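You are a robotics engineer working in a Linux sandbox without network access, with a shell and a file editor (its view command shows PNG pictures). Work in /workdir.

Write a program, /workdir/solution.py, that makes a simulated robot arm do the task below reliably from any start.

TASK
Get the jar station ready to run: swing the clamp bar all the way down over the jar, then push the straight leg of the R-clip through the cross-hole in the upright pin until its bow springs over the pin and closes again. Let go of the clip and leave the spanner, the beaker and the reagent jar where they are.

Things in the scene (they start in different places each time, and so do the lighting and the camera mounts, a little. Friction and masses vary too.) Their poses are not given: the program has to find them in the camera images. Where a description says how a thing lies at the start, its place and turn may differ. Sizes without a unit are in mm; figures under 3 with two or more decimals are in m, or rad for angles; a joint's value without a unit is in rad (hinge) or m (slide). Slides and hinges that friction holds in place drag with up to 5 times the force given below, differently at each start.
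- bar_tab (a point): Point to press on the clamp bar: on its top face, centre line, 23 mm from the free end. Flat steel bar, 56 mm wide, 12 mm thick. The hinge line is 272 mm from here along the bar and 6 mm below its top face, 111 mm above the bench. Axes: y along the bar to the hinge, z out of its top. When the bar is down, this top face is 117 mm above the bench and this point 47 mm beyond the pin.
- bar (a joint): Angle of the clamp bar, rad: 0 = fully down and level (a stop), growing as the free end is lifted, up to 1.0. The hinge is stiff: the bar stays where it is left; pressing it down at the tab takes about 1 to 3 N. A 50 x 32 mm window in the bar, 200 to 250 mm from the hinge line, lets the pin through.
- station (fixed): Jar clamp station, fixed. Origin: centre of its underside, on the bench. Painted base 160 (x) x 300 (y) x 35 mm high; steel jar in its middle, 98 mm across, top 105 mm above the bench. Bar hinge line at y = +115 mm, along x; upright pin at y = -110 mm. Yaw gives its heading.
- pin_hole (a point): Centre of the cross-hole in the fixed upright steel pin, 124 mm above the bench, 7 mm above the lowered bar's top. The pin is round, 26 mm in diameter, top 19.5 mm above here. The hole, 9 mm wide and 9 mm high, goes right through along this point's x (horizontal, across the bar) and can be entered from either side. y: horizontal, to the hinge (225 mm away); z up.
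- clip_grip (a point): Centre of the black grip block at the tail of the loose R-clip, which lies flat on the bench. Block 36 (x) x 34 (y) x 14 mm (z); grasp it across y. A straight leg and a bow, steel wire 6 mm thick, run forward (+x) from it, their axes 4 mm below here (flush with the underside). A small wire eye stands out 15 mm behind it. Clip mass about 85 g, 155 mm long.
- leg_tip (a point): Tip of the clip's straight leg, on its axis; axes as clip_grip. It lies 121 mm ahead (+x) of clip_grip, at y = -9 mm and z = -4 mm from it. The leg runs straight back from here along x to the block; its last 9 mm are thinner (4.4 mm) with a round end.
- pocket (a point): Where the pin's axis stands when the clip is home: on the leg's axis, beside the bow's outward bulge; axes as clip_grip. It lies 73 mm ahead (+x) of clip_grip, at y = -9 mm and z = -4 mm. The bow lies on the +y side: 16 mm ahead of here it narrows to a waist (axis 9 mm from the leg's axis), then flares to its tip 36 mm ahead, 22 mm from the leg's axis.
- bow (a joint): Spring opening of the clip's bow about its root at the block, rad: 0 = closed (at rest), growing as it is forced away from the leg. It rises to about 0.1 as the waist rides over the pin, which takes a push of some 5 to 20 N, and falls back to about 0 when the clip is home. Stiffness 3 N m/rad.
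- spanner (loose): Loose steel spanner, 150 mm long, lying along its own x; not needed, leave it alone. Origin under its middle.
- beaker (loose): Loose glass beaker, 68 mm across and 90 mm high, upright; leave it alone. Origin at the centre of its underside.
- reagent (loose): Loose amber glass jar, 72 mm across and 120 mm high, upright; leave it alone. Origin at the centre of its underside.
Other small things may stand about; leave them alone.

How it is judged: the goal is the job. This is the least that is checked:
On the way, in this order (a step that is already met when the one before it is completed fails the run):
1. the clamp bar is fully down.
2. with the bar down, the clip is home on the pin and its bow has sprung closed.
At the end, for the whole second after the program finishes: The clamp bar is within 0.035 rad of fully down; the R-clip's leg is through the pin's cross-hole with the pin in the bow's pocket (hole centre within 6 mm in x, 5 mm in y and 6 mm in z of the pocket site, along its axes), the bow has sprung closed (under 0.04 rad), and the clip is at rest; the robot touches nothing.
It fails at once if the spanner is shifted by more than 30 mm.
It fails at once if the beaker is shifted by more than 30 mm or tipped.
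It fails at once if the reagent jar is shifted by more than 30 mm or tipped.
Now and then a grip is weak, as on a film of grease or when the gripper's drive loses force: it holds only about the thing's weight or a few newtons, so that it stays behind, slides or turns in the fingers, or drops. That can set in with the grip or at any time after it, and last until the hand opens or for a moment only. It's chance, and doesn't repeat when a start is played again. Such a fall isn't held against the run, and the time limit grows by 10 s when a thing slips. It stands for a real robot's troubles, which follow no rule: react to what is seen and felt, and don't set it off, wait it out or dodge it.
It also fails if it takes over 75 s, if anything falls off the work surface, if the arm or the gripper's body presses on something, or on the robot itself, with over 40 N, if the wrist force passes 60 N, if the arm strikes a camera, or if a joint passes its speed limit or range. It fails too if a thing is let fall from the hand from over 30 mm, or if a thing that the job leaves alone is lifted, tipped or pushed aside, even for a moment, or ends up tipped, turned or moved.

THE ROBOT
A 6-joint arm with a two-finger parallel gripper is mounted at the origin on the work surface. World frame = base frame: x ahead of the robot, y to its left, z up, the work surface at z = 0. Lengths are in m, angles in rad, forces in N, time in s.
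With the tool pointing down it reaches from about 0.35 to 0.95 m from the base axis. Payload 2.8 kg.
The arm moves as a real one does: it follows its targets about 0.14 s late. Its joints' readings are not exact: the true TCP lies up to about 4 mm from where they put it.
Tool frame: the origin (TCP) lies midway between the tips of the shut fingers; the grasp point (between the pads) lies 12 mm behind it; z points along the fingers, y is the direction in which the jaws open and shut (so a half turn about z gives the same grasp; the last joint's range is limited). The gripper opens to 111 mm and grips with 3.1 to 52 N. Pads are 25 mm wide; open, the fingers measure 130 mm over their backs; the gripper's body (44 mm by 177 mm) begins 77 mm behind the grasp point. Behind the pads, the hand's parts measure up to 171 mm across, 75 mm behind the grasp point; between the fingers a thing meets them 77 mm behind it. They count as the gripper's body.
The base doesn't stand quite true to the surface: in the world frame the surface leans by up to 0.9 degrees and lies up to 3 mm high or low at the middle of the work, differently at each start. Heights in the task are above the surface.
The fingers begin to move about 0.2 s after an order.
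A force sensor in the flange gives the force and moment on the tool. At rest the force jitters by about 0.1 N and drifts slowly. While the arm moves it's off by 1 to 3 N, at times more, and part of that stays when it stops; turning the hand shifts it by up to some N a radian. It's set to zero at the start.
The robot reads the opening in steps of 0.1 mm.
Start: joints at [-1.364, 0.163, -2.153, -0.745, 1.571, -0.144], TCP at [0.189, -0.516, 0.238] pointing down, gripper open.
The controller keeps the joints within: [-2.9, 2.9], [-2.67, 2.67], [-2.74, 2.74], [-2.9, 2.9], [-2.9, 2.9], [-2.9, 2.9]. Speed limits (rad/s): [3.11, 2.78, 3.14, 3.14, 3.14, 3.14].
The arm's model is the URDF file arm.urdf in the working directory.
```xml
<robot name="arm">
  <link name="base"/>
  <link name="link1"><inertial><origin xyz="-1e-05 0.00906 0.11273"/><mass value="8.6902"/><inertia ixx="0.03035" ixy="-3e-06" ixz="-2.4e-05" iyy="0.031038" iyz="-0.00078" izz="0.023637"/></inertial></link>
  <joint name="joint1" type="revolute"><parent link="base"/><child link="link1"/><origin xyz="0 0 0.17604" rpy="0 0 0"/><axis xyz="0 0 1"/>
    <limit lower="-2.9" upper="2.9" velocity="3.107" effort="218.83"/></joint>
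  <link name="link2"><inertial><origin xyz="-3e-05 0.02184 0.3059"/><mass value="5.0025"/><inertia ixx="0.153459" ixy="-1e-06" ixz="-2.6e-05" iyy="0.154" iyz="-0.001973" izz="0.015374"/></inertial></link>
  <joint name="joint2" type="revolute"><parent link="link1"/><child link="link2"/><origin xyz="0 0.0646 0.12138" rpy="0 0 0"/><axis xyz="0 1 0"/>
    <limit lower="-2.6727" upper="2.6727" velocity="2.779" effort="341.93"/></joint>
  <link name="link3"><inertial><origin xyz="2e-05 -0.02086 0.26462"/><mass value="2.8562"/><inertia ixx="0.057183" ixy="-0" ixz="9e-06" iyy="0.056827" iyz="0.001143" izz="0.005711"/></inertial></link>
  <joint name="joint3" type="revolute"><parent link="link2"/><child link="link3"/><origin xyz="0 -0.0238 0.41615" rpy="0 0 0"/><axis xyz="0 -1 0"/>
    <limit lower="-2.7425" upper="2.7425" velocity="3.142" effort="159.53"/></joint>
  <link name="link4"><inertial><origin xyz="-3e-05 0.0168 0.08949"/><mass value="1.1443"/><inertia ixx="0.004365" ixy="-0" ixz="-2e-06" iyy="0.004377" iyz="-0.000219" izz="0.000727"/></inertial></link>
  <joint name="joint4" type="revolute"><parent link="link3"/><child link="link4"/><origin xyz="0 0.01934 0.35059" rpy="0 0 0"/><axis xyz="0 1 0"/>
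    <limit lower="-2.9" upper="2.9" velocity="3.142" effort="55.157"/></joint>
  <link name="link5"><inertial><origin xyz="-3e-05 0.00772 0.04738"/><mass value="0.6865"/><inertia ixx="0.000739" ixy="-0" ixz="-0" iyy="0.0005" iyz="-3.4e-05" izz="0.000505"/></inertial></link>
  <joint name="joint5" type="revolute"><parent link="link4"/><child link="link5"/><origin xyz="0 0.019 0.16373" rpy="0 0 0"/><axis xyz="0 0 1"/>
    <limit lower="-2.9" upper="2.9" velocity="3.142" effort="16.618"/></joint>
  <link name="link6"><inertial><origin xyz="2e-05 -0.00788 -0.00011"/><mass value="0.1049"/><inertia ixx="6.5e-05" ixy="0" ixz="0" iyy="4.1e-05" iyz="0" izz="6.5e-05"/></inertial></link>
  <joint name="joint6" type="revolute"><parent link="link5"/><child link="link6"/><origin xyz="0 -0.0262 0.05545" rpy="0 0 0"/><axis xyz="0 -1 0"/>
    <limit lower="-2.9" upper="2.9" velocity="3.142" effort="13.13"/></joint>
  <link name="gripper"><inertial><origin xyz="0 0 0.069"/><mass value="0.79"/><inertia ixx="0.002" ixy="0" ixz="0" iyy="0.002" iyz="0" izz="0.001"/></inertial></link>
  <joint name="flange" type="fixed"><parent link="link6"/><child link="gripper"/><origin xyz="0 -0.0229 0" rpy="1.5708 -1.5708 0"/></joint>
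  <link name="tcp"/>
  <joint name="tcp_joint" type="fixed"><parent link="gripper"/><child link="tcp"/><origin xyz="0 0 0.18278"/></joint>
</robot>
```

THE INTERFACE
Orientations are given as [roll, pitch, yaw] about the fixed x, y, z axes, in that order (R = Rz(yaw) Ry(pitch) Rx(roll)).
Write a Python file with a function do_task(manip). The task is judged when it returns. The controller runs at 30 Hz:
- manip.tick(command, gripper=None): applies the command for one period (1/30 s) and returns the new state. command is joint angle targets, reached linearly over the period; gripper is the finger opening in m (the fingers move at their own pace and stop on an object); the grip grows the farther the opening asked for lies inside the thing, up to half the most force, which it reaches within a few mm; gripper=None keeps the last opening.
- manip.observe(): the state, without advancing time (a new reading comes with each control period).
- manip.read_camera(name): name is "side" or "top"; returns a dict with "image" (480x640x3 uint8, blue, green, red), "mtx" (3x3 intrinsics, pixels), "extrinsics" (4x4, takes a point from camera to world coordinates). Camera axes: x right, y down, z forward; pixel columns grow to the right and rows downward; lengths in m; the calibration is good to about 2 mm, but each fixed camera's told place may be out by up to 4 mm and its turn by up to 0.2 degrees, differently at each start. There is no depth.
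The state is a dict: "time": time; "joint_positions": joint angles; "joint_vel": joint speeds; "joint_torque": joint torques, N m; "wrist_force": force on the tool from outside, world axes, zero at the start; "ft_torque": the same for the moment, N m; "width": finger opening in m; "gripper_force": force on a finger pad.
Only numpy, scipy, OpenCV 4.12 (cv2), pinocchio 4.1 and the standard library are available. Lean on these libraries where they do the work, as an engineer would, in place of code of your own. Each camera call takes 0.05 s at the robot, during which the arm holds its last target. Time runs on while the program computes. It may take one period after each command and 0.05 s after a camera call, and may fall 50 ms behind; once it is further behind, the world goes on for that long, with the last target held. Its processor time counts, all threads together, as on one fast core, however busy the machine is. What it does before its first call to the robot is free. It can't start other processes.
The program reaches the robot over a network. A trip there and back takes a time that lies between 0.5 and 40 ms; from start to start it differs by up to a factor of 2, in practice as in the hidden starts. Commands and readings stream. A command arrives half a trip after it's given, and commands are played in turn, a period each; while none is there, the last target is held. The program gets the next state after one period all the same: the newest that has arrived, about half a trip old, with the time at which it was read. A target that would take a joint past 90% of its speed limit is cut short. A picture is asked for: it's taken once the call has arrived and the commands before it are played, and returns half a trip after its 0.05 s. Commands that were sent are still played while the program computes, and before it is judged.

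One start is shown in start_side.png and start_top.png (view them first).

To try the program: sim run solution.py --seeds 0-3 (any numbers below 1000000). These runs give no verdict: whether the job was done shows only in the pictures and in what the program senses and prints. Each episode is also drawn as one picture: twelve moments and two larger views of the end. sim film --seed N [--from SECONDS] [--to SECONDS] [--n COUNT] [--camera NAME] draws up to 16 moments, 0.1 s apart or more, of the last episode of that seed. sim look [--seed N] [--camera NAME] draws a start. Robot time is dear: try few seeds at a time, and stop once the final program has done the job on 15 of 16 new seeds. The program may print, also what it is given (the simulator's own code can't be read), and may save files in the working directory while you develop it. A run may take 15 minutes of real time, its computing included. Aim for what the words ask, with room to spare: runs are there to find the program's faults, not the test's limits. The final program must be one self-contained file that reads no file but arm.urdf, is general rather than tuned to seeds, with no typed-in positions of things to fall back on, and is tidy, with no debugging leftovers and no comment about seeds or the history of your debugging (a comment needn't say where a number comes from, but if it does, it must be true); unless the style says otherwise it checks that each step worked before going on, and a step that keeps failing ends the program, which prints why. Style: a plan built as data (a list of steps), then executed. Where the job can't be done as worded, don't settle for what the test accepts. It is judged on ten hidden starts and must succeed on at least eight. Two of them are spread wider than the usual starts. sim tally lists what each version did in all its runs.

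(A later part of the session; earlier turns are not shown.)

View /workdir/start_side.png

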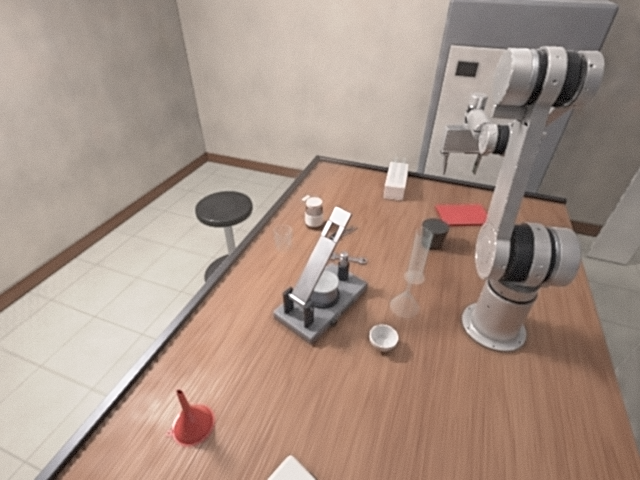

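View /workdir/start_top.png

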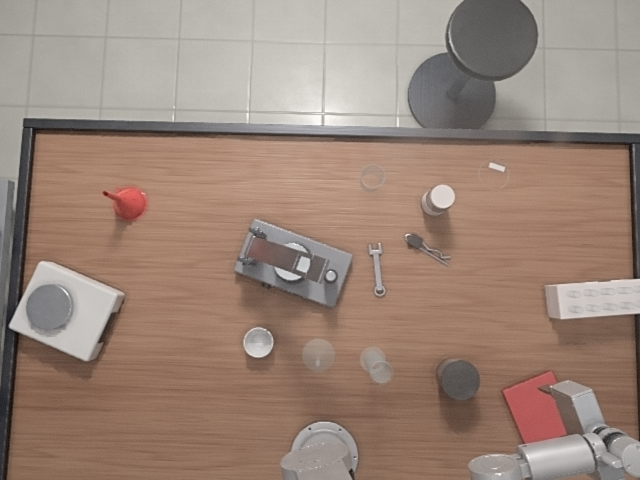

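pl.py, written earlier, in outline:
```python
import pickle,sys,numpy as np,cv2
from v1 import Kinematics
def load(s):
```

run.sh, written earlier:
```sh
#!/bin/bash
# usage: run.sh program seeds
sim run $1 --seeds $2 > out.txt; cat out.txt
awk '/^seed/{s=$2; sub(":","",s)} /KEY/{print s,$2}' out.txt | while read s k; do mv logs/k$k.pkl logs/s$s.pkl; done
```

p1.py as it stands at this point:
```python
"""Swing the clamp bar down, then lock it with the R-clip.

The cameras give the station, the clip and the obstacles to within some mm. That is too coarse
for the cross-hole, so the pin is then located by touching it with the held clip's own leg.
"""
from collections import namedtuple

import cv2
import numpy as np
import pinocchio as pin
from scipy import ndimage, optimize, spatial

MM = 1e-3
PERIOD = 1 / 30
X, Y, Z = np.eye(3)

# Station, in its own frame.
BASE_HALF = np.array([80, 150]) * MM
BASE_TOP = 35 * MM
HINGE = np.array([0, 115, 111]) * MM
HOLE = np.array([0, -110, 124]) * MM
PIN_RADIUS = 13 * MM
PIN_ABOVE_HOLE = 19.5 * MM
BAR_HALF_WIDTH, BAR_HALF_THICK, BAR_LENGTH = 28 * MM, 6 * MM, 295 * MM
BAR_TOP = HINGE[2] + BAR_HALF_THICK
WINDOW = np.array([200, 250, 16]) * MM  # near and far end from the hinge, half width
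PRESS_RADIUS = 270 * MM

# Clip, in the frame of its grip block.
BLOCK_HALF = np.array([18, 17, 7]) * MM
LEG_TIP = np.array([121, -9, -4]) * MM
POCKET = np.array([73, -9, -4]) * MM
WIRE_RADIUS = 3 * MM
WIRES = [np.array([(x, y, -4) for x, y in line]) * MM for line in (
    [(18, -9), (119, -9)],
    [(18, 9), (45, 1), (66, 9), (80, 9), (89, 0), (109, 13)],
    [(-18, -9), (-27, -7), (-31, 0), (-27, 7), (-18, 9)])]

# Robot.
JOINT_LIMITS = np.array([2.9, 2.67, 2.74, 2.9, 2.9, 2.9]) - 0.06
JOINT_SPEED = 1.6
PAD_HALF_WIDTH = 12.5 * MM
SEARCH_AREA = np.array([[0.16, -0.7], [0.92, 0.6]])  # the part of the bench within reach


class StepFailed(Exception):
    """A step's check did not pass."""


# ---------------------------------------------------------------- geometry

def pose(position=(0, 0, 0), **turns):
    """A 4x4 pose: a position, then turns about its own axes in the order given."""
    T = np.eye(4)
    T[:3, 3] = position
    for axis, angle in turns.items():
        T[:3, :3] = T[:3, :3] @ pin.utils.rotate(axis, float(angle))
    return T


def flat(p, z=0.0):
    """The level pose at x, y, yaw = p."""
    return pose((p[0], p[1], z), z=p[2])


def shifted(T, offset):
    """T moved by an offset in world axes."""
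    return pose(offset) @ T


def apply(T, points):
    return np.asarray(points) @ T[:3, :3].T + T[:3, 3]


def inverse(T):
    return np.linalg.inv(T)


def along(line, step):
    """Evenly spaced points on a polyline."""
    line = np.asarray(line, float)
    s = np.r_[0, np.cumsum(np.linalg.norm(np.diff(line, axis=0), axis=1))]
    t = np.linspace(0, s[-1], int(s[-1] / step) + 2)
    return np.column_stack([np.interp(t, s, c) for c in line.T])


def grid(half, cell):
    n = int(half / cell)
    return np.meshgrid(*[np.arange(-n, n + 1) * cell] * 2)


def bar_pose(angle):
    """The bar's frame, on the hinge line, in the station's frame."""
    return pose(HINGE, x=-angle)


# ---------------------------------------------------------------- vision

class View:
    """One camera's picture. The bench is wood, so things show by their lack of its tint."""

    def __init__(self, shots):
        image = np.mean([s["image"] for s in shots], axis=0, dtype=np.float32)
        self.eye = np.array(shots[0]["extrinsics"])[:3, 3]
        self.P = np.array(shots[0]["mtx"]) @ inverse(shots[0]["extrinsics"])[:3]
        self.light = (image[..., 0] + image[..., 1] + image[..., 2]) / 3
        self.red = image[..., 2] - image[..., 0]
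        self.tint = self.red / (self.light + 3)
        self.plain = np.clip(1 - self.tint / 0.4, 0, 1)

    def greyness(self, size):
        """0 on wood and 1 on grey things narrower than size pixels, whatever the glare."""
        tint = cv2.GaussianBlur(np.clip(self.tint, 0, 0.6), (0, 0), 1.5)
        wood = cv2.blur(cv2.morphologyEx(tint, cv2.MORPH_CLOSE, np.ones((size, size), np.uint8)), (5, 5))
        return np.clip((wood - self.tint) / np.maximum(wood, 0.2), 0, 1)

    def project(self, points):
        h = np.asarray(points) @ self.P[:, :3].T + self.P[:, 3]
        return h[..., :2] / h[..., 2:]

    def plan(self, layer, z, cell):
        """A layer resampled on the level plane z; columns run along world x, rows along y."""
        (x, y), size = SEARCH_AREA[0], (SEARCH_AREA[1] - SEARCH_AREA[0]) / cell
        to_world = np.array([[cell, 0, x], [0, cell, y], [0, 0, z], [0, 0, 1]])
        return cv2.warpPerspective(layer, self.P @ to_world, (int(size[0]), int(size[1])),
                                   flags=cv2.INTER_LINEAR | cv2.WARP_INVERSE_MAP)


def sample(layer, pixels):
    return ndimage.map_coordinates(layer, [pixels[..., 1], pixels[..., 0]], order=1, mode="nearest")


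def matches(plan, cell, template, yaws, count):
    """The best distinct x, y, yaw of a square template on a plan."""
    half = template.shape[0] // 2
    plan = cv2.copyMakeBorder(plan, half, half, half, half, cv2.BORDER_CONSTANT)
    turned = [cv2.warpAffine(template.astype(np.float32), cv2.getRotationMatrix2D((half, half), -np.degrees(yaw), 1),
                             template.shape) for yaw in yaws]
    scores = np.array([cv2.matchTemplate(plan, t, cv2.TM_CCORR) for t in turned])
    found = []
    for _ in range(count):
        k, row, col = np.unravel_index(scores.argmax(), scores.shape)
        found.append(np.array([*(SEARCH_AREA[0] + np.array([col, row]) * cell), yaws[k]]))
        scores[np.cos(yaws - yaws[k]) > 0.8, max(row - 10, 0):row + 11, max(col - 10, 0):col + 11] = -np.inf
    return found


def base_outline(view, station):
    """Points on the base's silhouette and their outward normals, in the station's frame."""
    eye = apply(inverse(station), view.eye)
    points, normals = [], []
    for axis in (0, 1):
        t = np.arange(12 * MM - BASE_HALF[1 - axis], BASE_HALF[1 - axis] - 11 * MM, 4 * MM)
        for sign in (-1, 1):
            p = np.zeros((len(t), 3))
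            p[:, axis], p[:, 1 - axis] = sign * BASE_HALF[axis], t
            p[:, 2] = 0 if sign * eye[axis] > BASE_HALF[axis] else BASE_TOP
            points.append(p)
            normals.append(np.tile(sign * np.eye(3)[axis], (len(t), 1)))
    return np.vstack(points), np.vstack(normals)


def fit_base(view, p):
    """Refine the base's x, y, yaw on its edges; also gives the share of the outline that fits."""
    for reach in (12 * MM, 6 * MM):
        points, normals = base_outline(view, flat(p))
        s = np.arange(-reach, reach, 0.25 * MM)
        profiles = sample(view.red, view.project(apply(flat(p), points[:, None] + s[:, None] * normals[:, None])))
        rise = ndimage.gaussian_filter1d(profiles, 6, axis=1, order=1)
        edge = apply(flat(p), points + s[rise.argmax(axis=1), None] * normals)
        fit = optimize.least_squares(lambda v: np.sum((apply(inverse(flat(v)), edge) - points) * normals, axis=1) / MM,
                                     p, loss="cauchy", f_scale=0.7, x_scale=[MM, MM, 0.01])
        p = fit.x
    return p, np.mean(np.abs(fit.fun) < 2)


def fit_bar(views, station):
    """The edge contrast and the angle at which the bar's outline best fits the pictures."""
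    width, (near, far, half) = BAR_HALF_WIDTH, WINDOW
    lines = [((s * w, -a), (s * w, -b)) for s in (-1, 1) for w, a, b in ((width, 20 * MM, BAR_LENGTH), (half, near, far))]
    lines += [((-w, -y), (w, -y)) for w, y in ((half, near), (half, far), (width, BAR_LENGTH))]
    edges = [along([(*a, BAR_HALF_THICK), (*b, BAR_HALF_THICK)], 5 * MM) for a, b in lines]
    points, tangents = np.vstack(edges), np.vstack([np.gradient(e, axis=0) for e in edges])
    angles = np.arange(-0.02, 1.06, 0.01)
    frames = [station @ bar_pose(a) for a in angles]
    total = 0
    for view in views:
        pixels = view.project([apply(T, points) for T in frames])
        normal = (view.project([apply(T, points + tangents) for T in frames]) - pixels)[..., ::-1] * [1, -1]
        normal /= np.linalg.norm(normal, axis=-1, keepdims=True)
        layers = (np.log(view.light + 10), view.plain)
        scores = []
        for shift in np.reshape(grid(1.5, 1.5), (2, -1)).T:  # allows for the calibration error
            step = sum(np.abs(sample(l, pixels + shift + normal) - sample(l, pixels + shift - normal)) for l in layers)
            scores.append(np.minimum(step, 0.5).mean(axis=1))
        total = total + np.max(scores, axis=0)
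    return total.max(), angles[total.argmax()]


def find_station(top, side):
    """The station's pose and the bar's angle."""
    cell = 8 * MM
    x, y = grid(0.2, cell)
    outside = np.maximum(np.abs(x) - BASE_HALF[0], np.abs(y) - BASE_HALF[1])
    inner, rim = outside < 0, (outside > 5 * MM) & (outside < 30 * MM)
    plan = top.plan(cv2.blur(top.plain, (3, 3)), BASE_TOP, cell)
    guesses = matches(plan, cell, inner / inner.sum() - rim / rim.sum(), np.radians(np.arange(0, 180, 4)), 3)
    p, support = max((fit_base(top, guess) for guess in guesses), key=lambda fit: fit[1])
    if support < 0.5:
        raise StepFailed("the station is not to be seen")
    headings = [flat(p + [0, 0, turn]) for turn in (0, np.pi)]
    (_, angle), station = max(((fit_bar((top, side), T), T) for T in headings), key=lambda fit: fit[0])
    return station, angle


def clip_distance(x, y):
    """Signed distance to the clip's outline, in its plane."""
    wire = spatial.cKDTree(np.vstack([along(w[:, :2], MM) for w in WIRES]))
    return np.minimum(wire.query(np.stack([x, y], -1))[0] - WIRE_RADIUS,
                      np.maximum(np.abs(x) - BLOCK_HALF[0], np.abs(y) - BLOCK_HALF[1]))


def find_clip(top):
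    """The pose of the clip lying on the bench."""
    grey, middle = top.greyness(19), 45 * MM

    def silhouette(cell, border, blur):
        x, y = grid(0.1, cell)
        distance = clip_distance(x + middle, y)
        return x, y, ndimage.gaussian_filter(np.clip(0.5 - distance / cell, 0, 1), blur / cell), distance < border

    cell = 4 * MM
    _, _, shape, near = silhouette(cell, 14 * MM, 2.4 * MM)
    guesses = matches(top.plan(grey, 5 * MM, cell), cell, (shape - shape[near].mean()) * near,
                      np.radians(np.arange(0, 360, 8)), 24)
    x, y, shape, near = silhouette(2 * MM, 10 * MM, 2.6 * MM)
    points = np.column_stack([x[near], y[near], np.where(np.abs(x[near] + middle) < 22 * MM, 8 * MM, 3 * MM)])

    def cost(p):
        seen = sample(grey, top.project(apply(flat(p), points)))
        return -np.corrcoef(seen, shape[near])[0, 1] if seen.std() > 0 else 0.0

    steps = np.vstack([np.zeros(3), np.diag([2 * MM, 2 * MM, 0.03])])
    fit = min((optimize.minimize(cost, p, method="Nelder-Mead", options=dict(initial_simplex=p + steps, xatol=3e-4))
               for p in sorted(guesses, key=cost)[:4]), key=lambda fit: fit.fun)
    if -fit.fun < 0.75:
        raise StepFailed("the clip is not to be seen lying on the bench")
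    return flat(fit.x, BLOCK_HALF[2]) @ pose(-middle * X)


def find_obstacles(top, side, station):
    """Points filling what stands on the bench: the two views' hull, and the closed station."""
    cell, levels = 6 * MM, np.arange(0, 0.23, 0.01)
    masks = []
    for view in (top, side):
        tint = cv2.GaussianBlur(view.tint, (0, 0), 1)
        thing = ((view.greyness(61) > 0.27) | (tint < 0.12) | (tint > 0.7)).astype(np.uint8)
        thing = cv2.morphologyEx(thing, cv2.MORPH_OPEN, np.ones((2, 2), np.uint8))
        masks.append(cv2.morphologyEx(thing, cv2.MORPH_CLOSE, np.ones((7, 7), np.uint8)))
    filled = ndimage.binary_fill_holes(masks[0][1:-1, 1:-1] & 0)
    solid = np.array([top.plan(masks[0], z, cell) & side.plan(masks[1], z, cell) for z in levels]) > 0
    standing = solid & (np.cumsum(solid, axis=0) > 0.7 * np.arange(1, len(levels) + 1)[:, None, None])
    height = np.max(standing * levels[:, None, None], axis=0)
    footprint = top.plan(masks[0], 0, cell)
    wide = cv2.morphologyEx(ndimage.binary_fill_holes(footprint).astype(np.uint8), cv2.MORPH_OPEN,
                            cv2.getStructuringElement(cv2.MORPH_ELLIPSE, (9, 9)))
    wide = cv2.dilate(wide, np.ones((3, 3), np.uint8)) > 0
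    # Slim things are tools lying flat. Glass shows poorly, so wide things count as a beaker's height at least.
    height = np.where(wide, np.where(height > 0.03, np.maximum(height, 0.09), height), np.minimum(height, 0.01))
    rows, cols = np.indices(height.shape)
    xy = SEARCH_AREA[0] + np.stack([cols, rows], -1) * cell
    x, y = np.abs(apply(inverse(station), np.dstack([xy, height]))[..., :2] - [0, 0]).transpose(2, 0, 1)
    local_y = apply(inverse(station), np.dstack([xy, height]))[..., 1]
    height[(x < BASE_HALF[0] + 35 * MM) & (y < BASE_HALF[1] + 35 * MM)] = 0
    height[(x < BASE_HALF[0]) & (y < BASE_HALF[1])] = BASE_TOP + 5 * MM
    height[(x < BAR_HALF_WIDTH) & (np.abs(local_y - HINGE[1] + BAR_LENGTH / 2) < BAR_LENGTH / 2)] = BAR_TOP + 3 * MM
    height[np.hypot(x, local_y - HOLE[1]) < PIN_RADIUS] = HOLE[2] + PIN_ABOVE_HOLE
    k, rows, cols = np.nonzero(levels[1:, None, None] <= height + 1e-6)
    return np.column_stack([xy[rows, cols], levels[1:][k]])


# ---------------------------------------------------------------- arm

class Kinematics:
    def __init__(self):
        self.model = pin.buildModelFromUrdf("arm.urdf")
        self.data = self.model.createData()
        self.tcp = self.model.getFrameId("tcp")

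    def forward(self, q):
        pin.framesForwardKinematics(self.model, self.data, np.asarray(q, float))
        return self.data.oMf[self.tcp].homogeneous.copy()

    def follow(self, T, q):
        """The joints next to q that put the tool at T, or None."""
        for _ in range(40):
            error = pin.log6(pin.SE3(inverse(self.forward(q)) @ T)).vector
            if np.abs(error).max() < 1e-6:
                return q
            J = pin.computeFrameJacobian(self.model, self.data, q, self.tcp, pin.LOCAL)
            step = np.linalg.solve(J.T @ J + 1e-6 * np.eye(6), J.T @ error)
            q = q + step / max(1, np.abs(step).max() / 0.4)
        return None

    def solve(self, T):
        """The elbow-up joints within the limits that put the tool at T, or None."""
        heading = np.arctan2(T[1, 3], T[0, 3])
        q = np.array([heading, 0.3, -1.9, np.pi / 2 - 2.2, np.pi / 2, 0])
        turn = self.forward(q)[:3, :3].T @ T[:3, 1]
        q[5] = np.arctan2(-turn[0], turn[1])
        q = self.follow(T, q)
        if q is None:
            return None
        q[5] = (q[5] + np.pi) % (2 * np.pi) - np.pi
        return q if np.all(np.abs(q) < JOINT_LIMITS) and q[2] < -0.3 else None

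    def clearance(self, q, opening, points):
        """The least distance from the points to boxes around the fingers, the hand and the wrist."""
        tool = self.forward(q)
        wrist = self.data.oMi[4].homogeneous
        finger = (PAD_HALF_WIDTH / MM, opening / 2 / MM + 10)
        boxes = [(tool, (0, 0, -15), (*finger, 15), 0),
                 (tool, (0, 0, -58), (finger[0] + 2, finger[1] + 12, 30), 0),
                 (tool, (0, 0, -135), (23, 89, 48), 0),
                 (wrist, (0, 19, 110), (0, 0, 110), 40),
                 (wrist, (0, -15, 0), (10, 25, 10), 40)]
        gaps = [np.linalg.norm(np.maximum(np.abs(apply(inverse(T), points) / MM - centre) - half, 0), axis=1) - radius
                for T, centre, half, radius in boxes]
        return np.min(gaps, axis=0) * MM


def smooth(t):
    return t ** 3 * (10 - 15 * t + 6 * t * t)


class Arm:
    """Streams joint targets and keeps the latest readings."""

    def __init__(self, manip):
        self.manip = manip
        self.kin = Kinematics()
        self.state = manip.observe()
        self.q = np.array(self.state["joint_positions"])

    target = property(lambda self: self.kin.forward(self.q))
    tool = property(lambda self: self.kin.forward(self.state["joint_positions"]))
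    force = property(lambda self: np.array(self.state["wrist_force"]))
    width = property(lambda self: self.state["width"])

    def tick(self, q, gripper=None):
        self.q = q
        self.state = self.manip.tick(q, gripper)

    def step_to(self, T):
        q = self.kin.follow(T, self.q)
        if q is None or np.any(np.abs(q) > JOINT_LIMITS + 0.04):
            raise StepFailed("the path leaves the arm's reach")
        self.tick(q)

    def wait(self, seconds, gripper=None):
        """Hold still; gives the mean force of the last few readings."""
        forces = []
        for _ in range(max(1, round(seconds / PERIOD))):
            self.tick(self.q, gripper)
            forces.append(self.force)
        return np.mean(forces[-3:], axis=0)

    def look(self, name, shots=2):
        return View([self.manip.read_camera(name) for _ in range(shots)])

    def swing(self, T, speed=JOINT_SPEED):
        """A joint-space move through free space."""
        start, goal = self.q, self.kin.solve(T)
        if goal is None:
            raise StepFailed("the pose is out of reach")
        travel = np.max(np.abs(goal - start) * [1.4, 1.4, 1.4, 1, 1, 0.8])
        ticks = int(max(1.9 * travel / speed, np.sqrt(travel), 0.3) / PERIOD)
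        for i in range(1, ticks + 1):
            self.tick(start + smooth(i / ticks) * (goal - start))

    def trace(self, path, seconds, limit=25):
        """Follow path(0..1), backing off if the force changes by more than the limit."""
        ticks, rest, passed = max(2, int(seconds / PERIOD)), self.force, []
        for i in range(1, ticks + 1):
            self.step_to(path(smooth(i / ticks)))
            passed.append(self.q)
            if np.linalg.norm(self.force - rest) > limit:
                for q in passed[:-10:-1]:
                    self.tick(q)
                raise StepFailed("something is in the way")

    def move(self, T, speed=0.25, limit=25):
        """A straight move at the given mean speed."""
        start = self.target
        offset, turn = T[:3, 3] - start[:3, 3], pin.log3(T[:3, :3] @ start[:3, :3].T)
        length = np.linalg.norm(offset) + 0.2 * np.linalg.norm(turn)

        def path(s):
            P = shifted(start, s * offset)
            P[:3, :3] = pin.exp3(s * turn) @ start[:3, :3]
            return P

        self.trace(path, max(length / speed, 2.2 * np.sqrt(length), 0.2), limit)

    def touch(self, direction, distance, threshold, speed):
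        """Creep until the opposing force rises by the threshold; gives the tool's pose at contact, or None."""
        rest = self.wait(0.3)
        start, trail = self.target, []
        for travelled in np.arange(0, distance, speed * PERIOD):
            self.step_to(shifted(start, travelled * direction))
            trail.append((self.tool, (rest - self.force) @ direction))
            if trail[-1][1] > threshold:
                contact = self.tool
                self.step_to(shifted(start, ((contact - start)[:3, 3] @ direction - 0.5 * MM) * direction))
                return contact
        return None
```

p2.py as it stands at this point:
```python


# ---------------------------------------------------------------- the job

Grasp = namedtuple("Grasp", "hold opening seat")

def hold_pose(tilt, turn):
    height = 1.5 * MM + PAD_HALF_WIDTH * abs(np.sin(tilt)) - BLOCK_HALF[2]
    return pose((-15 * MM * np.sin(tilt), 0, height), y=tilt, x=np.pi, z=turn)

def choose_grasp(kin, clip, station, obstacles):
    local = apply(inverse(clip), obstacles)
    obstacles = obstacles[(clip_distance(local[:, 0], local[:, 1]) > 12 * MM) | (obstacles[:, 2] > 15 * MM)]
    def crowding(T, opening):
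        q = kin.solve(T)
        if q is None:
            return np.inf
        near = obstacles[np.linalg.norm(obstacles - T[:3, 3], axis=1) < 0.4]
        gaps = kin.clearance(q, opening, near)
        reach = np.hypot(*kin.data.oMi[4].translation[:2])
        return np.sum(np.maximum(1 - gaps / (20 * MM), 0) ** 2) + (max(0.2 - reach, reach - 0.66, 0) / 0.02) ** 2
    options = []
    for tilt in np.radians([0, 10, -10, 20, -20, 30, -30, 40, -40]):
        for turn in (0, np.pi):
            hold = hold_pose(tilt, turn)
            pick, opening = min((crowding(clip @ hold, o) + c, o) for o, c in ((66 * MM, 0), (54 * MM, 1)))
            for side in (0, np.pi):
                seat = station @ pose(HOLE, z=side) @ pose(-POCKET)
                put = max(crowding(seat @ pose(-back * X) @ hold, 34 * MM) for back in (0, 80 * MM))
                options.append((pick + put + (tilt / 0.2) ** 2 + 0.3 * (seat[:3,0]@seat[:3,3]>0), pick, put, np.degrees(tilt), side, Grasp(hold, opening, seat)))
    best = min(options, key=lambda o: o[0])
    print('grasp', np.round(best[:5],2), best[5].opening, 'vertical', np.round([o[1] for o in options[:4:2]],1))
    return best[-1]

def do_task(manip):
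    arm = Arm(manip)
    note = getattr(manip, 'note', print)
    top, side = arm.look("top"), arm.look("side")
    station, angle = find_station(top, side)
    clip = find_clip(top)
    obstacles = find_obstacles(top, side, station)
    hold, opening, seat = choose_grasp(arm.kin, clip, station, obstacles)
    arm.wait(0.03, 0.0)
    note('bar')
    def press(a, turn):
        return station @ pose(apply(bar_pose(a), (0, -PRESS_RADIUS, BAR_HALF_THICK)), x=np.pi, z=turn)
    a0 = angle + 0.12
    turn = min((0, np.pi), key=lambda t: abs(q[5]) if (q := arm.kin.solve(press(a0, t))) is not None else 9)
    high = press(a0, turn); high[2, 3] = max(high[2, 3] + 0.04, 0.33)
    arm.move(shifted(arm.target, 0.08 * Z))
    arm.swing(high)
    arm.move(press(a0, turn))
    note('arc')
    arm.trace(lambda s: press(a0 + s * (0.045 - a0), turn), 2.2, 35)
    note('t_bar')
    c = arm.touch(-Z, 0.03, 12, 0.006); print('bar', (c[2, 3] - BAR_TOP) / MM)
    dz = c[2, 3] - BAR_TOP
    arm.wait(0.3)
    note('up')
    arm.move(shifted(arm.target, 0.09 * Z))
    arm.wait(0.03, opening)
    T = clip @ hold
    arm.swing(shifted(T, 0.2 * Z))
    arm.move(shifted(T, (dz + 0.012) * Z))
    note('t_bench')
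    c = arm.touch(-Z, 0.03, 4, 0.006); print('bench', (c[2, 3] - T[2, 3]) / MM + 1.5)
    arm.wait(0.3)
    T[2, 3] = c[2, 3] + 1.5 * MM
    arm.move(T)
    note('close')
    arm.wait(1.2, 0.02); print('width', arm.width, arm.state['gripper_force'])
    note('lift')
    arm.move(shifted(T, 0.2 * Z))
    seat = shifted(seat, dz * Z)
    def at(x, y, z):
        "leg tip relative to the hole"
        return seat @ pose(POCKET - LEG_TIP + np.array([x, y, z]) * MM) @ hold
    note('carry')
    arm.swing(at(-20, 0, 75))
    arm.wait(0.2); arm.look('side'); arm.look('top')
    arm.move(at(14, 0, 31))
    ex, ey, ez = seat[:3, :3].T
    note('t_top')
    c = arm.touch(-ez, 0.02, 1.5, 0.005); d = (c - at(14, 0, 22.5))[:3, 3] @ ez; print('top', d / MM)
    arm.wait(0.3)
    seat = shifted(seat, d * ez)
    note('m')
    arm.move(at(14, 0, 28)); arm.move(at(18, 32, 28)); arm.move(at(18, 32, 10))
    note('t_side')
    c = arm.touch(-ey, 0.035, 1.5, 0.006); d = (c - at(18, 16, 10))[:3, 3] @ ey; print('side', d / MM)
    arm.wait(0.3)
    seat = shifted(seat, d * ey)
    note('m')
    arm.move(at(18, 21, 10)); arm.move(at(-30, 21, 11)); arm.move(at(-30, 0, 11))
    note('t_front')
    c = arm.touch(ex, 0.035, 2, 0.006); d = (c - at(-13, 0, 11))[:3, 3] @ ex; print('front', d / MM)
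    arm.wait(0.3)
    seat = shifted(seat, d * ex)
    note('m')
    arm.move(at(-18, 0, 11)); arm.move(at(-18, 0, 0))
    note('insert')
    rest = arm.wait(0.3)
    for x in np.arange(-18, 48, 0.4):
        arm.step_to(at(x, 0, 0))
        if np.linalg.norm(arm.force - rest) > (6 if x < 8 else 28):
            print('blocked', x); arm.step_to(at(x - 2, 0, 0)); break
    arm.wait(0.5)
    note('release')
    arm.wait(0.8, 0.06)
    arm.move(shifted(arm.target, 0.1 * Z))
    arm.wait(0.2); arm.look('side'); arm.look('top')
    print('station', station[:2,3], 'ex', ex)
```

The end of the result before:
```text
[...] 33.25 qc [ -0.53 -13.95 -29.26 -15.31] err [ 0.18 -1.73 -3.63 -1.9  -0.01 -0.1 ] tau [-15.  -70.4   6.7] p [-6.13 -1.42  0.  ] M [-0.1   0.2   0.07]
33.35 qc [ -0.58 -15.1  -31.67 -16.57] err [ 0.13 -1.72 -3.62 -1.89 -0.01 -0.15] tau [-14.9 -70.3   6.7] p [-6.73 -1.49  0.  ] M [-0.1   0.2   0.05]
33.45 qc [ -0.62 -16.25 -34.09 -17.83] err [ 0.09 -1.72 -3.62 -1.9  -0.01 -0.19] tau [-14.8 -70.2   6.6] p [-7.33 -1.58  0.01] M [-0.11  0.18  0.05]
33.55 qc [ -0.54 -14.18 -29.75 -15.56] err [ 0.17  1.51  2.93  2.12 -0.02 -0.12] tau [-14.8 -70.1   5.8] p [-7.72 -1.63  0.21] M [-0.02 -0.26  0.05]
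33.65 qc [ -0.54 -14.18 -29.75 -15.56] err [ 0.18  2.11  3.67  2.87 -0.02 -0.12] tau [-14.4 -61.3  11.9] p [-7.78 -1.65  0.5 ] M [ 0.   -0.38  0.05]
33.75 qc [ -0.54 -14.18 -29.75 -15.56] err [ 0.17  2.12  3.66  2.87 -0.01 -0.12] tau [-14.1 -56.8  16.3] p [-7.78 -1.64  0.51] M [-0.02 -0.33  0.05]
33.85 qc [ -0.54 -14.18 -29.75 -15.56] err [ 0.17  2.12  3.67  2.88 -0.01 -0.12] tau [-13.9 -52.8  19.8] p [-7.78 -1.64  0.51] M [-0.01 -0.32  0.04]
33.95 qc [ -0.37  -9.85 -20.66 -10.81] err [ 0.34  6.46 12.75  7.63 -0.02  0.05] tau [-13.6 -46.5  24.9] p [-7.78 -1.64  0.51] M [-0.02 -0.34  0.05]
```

```bash
cd /workdir; cat > t.py <<'E'
from pl import *
D,n,pics=load(0)
S=[p[2]['image'] for p in pics if p[0]=='side']
cv2.imwrite('pics/z.png',np.hstack([cv2.resize(S[i][200:340,180:330],None,fx=6,fy=6,interpolation=cv2.INTER_CUBIC) for i in (2,4)]))
E
python3 t.py
```

View /workdir/pics/z.png

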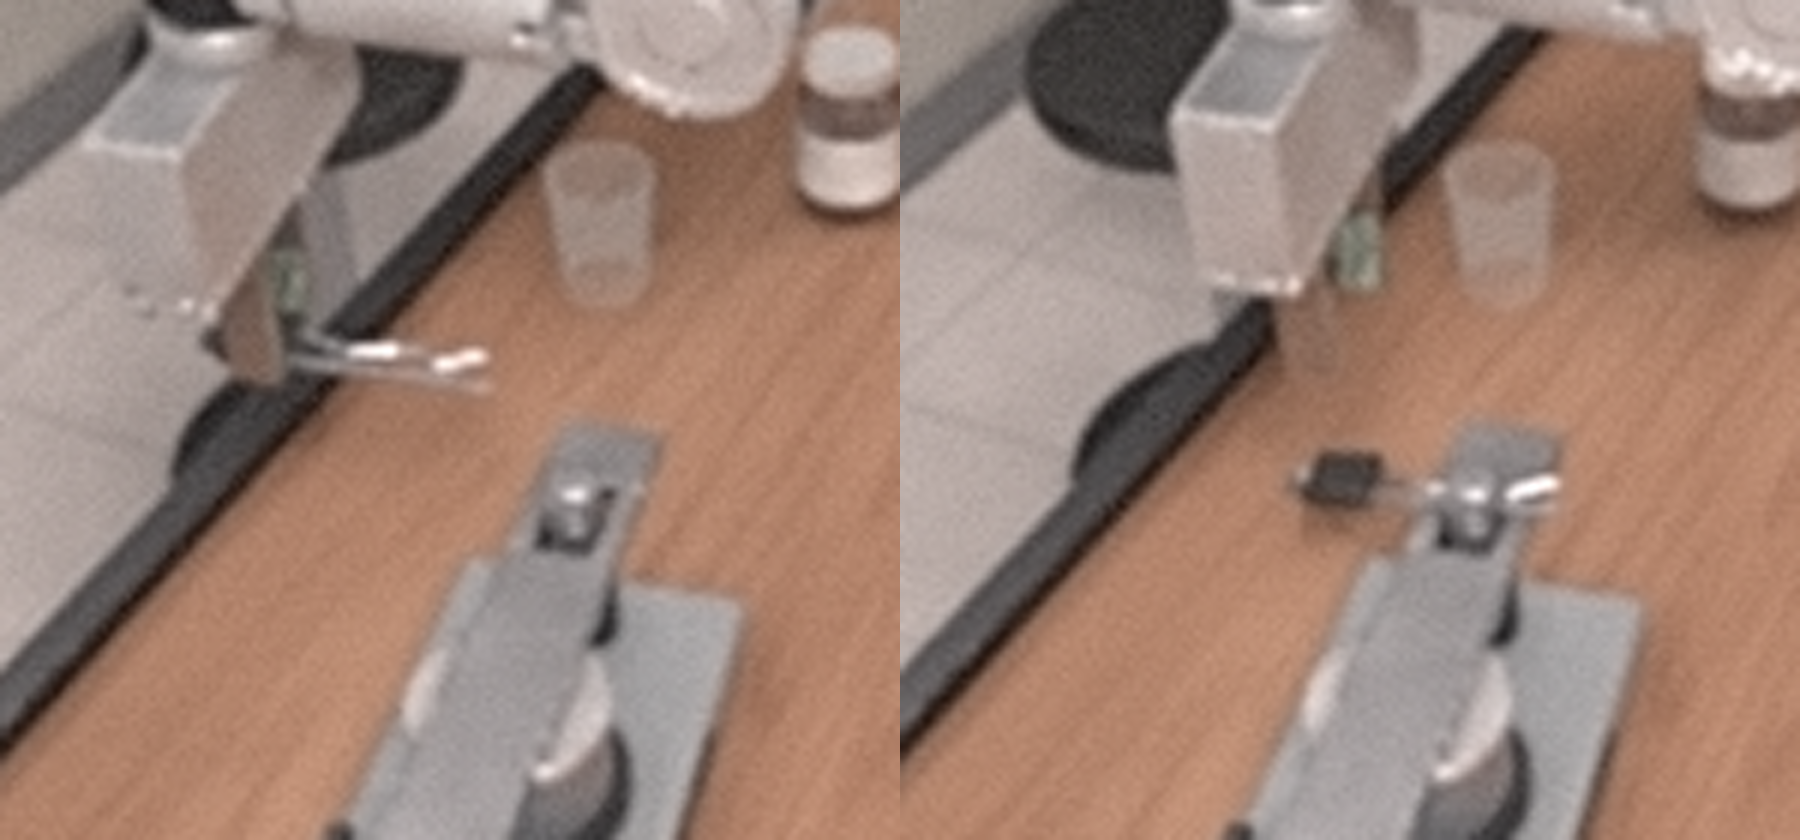

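```bash
cd /workdir; python3 - <<'E'
s=open('p1.py').read()
a=s.index("    def trace(")
s=s[:a]+'''    def trace(self, path, seconds, limit=25):
        """Follow path(0..1), backing off if the force changes by more than the limit; gives the changes."""
        ticks, rest, passed, loads = max(2, int(seconds / PERIOD)), self.force, [], []
        for i in range(1, ticks + 1):
            self.step_to(path(smooth(i / ticks)))
            passed.append(self.q)
            loads.append(self.force - rest)
            if np.linalg.norm(loads[-1]) > limit:
                for q in passed[:-12:-1]:
                    self.tick(q)
                raise StepFailed("something is in the way")
        return np.array(loads)

    def move(self, T, speed=0.25, limit=25):
        """A straight move at the given mean speed."""
        start = self.target
        offset, turn = (T - start)[:3, 3], pin.log3(T[:3, :3] @ start[:3, :3].T)
        length = np.linalg.norm(offset) + 0.2 * np.linalg.norm(turn)

        def path(s):
            P = shifted(start, s * offset)
            P[:3, :3] = pin.exp3(s * turn) @ start[:3, :3]
            return P

        self.trace(path, max(length / speed, 2.2 * np.sqrt(length), 0.2), limit)

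    def arrive(self, tolerance=2 * MM, timeout=1.0):
        """Wait for the arm to catch up with its target."""
        for _ in range(int(timeout / PERIOD)):
            if np.linalg.norm((self.tool - self.target)[:3, 3]) < tolerance:
                break
            self.tick(self.q)

    def preload(self, T, direction):
        """Reach T with every joint already turning the way it must to go on along the direction.

        The joints stick for a while when they reverse, which would bend a slow straight move.
        """
        goal = self.kin.follow(T, self.q)
        onward = np.sign(self.kin.follow(shifted(T, 0.02 * direction), goal) - goal)
        back = self.kin.follow(shifted(T, -5 * MM * direction), goal) - onward * 0.005
        start = self.q
        for i in range(1, 11):
            self.tick(start + smooth(i / 10) * (back - start))
        self.wait(0.2)
        for i in range(1, 7):
            self.tick(back + smooth(i / 6) * (goal - back))
        self.arrive(0.7 * MM, 1.5)

    def gauge(self, direction, point):
        """A function giving the force that opposes the direction at a point of the tool, and its noise.

        The sensor's moment is far steadier than its force, so the two are weighted accordingly.
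        """
        lever = np.cross(self.tool[:3, :3] @ (point + SENSOR_TO_TCP * Z), direction)
        weights = np.r_[direction / FORCE_NOISE ** 2, lever / MOMENT_NOISE ** 2]
        variance = 1 / (weights @ np.r_[direction, lever])
        return lambda: -variance * weights @ np.r_[self.force, self.state["ft_torque"]], np.sqrt(variance)

    def touch(self, direction, distance, speed, threshold, point=np.zeros(3)):
        """Creep until a point of the tool meets something; gives the tool's pose at first contact."""
        read, noise = self.gauge(direction, point)
        threshold = max(threshold, 5 * noise)
        start, poses, loads = self.target, [], []
        for travelled in np.arange(0, distance, speed * PERIOD):
            self.step_to(shifted(start, travelled * direction))
            poses.append(self.tool)
            loads.append(read())
            rise = np.array(loads) - np.median(loads[:max(len(loads) - 6, 3)])
            if rise[-1] > 2 * threshold or (len(rise) > 4 and min(rise[-2:]) > threshold):
                contact = poses[np.flatnonzero(rise < threshold / 2)[-1]]
                break
        else:
            raise StepFailed("nothing was felt where expected")
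        depth = (contact - start)[:3, 3] @ direction
        for _ in range(int(1 / PERIOD)):
            self.step_to(shifted(start, (depth - 4 * MM) * direction))
            if (self.tool - contact)[:3, 3] @ direction < 0.2 * MM:
                break
        return contact
'''
s=s.replace("PAD_HALF_WIDTH = 12.5 * MM\n","PAD_HALF_WIDTH = 12.5 * MM\nSENSOR_TO_TCP = 183 * MM\nFORCE_NOISE, MOMENT_NOISE = 0.5, 0.015  # while creeping\n")
open('p1.py','w').write(s)
s=open('p2.py').read()
s=s[:s.index("    high = press")]+'''    high = press(a0, turn); high[2, 3] = max(high[2, 3] + 0.03, 0.3)
    arm.move(shifted(arm.target, 0.04 * Z))
    arm.swing(high)
    arm.move(press(a0, turn))
    note('arc')
    loads = arm.trace(lambda s: press(a0 + s * (0.04 - a0), turn), 1 + 1.4 * a0, 35)
    drag = max(np.median(loads[len(loads) // 2:, 2]), 0)
    note('t_bar')
    c = arm.touch(-Z, 0.025, 0.007, drag + 5); print('drag', drag, 'bar', (c[2, 3] - BAR_TOP) / MM)
    dz = c[2, 3] - BAR_TOP
    note('up')
    arm.move(shifted(arm.target, 0.1 * Z), limit=50)
    arm.wait(0.03, opening)
    T = clip @ hold
    arm.swing(shifted(T, 0.2 * Z))
    arm.move(shifted(T, (dz + 0.008) * Z))
    arm.arrive()
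    note('t_bench')
    c = arm.touch(-Z, 0.022, 0.007, 3); print('bench', (c[2, 3] - T[2, 3]) / MM + 1.5)
    T[2, 3] = c[2, 3] + 1.5 * MM
    arm.step_to(T)
    note('close')
    arm.wait(0.7, 0.02); print('width', arm.width, arm.state['gripper_force'])
    arm.look('side')
    note('lift')
    arm.move(shifted(T, 0.035 * Z)); arm.wait(0.2); arm.look('side', 1); arm.look('top', 1)
    arm.move(shifted(T, 0.26 * Z))
    seat = shifted(seat, dz * Z)
    def at(x, y, z):
        "leg tip relative to the hole"
        return seat @ pose(POCKET - LEG_TIP + np.array([x, y, z]) * MM) @ hold
    def leg(back): return apply(inverse(hold), LEG_TIP - back * MM * X)
    note('carry')
    arm.swing(at(0, 30, 135))
    arm.arrive(); arm.look('side'); arm.look('top', 1)
    arm.move(at(22, 30, 10)); arm.arrive()
    ex, ey, ez = seat[:3, :3].T
    note('t_side')
    c = arm.touch(-ey, 0.032, 0.012, 0.5, leg(22)); d = (c - at(22, 16, 10))[:3, 3] @ ey; print('side', d / MM)
    seat = shifted(seat, d * ey)
    note('m')
    arm.move(at(20, 21, 33)); arm.move(at(16, 0, 30)); arm.arrive()
    note('t_top')
    c = arm.touch(-ez, 0.017, 0.008, 0.5, leg(16)); d = (c - at(16, 0, 22.5))[:3, 3] @ ez; print('top', d / MM)
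    seat = shifted(seat, d * ez)
    note('m')
    arm.move(at(-28, 0, 28)); arm.move(at(-27, 0, 11)); arm.arrive()
    note('t_front')
    c = arm.touch(ex, 0.03, 0.01, 0.8, leg(0)); d = (c - at(-13, 0, 11))[:3, 3] @ ex; print('front', d / MM)
    seat = shifted(seat, d * ex)
    note('m')
    arm.preload(at(-17, 0, 0), ex)
    note('insert')
    rest = arm.force
    for x in np.arange(-17, 48, 0.5):
        arm.step_to(at(x, 0, 0))
        if np.linalg.norm(arm.force - rest) > (6 if x < 8 else 28):
            print('blocked', x); arm.step_to(at(x - 4, 0, 0)); break
    arm.wait(0.4)
    note('release')
    arm.wait(0.6, 0.06)
    arm.move(shifted(arm.target, 0.13 * Z))
    arm.wait(0.2); arm.look('side'); arm.look('top', 1)
    arm.swing(pose((0.45, -0.35, 0.3), z=np.arctan2(arm.target[1,0],arm.target[0,0]) - 0.9, x=np.pi)) if abs(arm.q[5]) < 2.3 else None
    arm.wait(0.2); arm.look('side'); arm.look('top')
    if hasattr(manip, 'notes'): manip.notes.append((0, ''));  manip.pics.append(('info', 0, dict(station=station, seat=seat, hold=hold, clip=clip)))
'''
open('p2.py','w').write(s)
E
cat p1.py p2.py > v1.py; cat v1.py wrap.py > dev.py; time ./run.sh dev.py 0-3;  python3 pl.py 0 0 19; python3 pl.py 0 19 99 pics/z2.png
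```

View /workdir/pics/z.png

View /workdir/pics/z2.png

```text
seed 0: stopped at 13.91 s: the force at the wrist passed 60 N (13.91 s, 0.62 s of it while the program computed)
  peaks (forces smoothed over 0.04 s; joint_speed as a share of its limit): {'wrist_N': 61.21, 'joint_speed': 0.62}
  printed:
    grasp [0.   0.   0.   0.   3.14] 0.066 vertical [0. 0.]
    drag 1.3665560825454777 bar 3.9339321322099523
    bench 2.1208550492883003
    KEY 4562927
seed 1: ran (34.64 s, 0.75 s of it while the program computed)
  peaks (forces smoothed over 0.04 s; joint_speed as a share of its limit): {'wrist_N': 26.99, 'joint_speed': 0.37}
  printed:
    grasp [0.03 0.   0.03 0.   3.14] 0.066 vertical [0. 0.]
    drag 2.4118015066526426 bar -0.9946091294706777
    bench 1.9226086662774973
    width 0.034662 25.00858793631778
    side 11.674708949975082
    top 7.833256159895025
    front 0.4133342518843018
    KEY 4577013
seed 2: ran (38.14 s, 0.7 s of it while the program computed)
  peaks (forces smoothed over 0.04 s; joint_speed as a share of its limit): {'wrist_N': 24.73, 'joint_speed': 0.62}
  printed:
    grasp [0.   0.   0.   0.   3.14] 0.066 vertical [0. 0.]
    drag 1.5006995567084003 bar 0.22639328714803286
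    bench -3.2220188689233993
    width 0.034026 25.609401762485504
    side 2.9686654144861877
    top -0.8827618414828375
    front 9.219841760796857
    KEY 4470212
seed 3: ran (36.73 s, 0.45 s of it while the program computed)
  peaks (forces smoothed over 0.04 s; joint_speed as a share of its limit): {'wrist_N': 27.53, 'joint_speed': 0.62}
  printed:
    grasp [0.   0.   0.   0.   3.14] 0.066 vertical [0. 0.]
    drag 1.8085313935371103 bar -2.4990638516192014
    bench -3.0812588935716922
    width 0.034026 25.686190724372864
    side -1.7034296437844292
    top -1.828361190274519
    front 2.415212432813861
    KEY 4437179
seed 0 drawn, picture: /workdir/pics/film_22_0.png
seed 1 drawn, picture: /workdir/pics/film_22_1.png
seed 2 drawn, picture: /workdir/pics/film_22_2.png
seed 3 drawn, picture: /workdir/pics/film_22_3.png
4 run

real	1m30.454s
user	0m0.060s
sys	0m0.025s
Traceback (most recent call last):
  File "/workdir/pl.py", line 24, in <module>
    if __name__=='__main__': plot(sys.argv[1],*map(float,sys.argv[2:4]),*sys.argv[4:])
                             ~~~~^^^^^^^^^^^^^^^^^^^^^^^^^^^^^^^^^^^^^^^^^^^^^^^^^^^^^
  File "/workdir/pl.py", line 14, in plot
    Y=Y[k]; lo,hi=Y.min(),Y.max()+1e-6; im=np.full((H,W,3),255,np.uint8); py=lambda y:H-10-(y-lo)/(hi-lo)*(H-25)
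                  ~~~~~^^
ValueError: zero-size array to reduction operation minimum which has no identity
```

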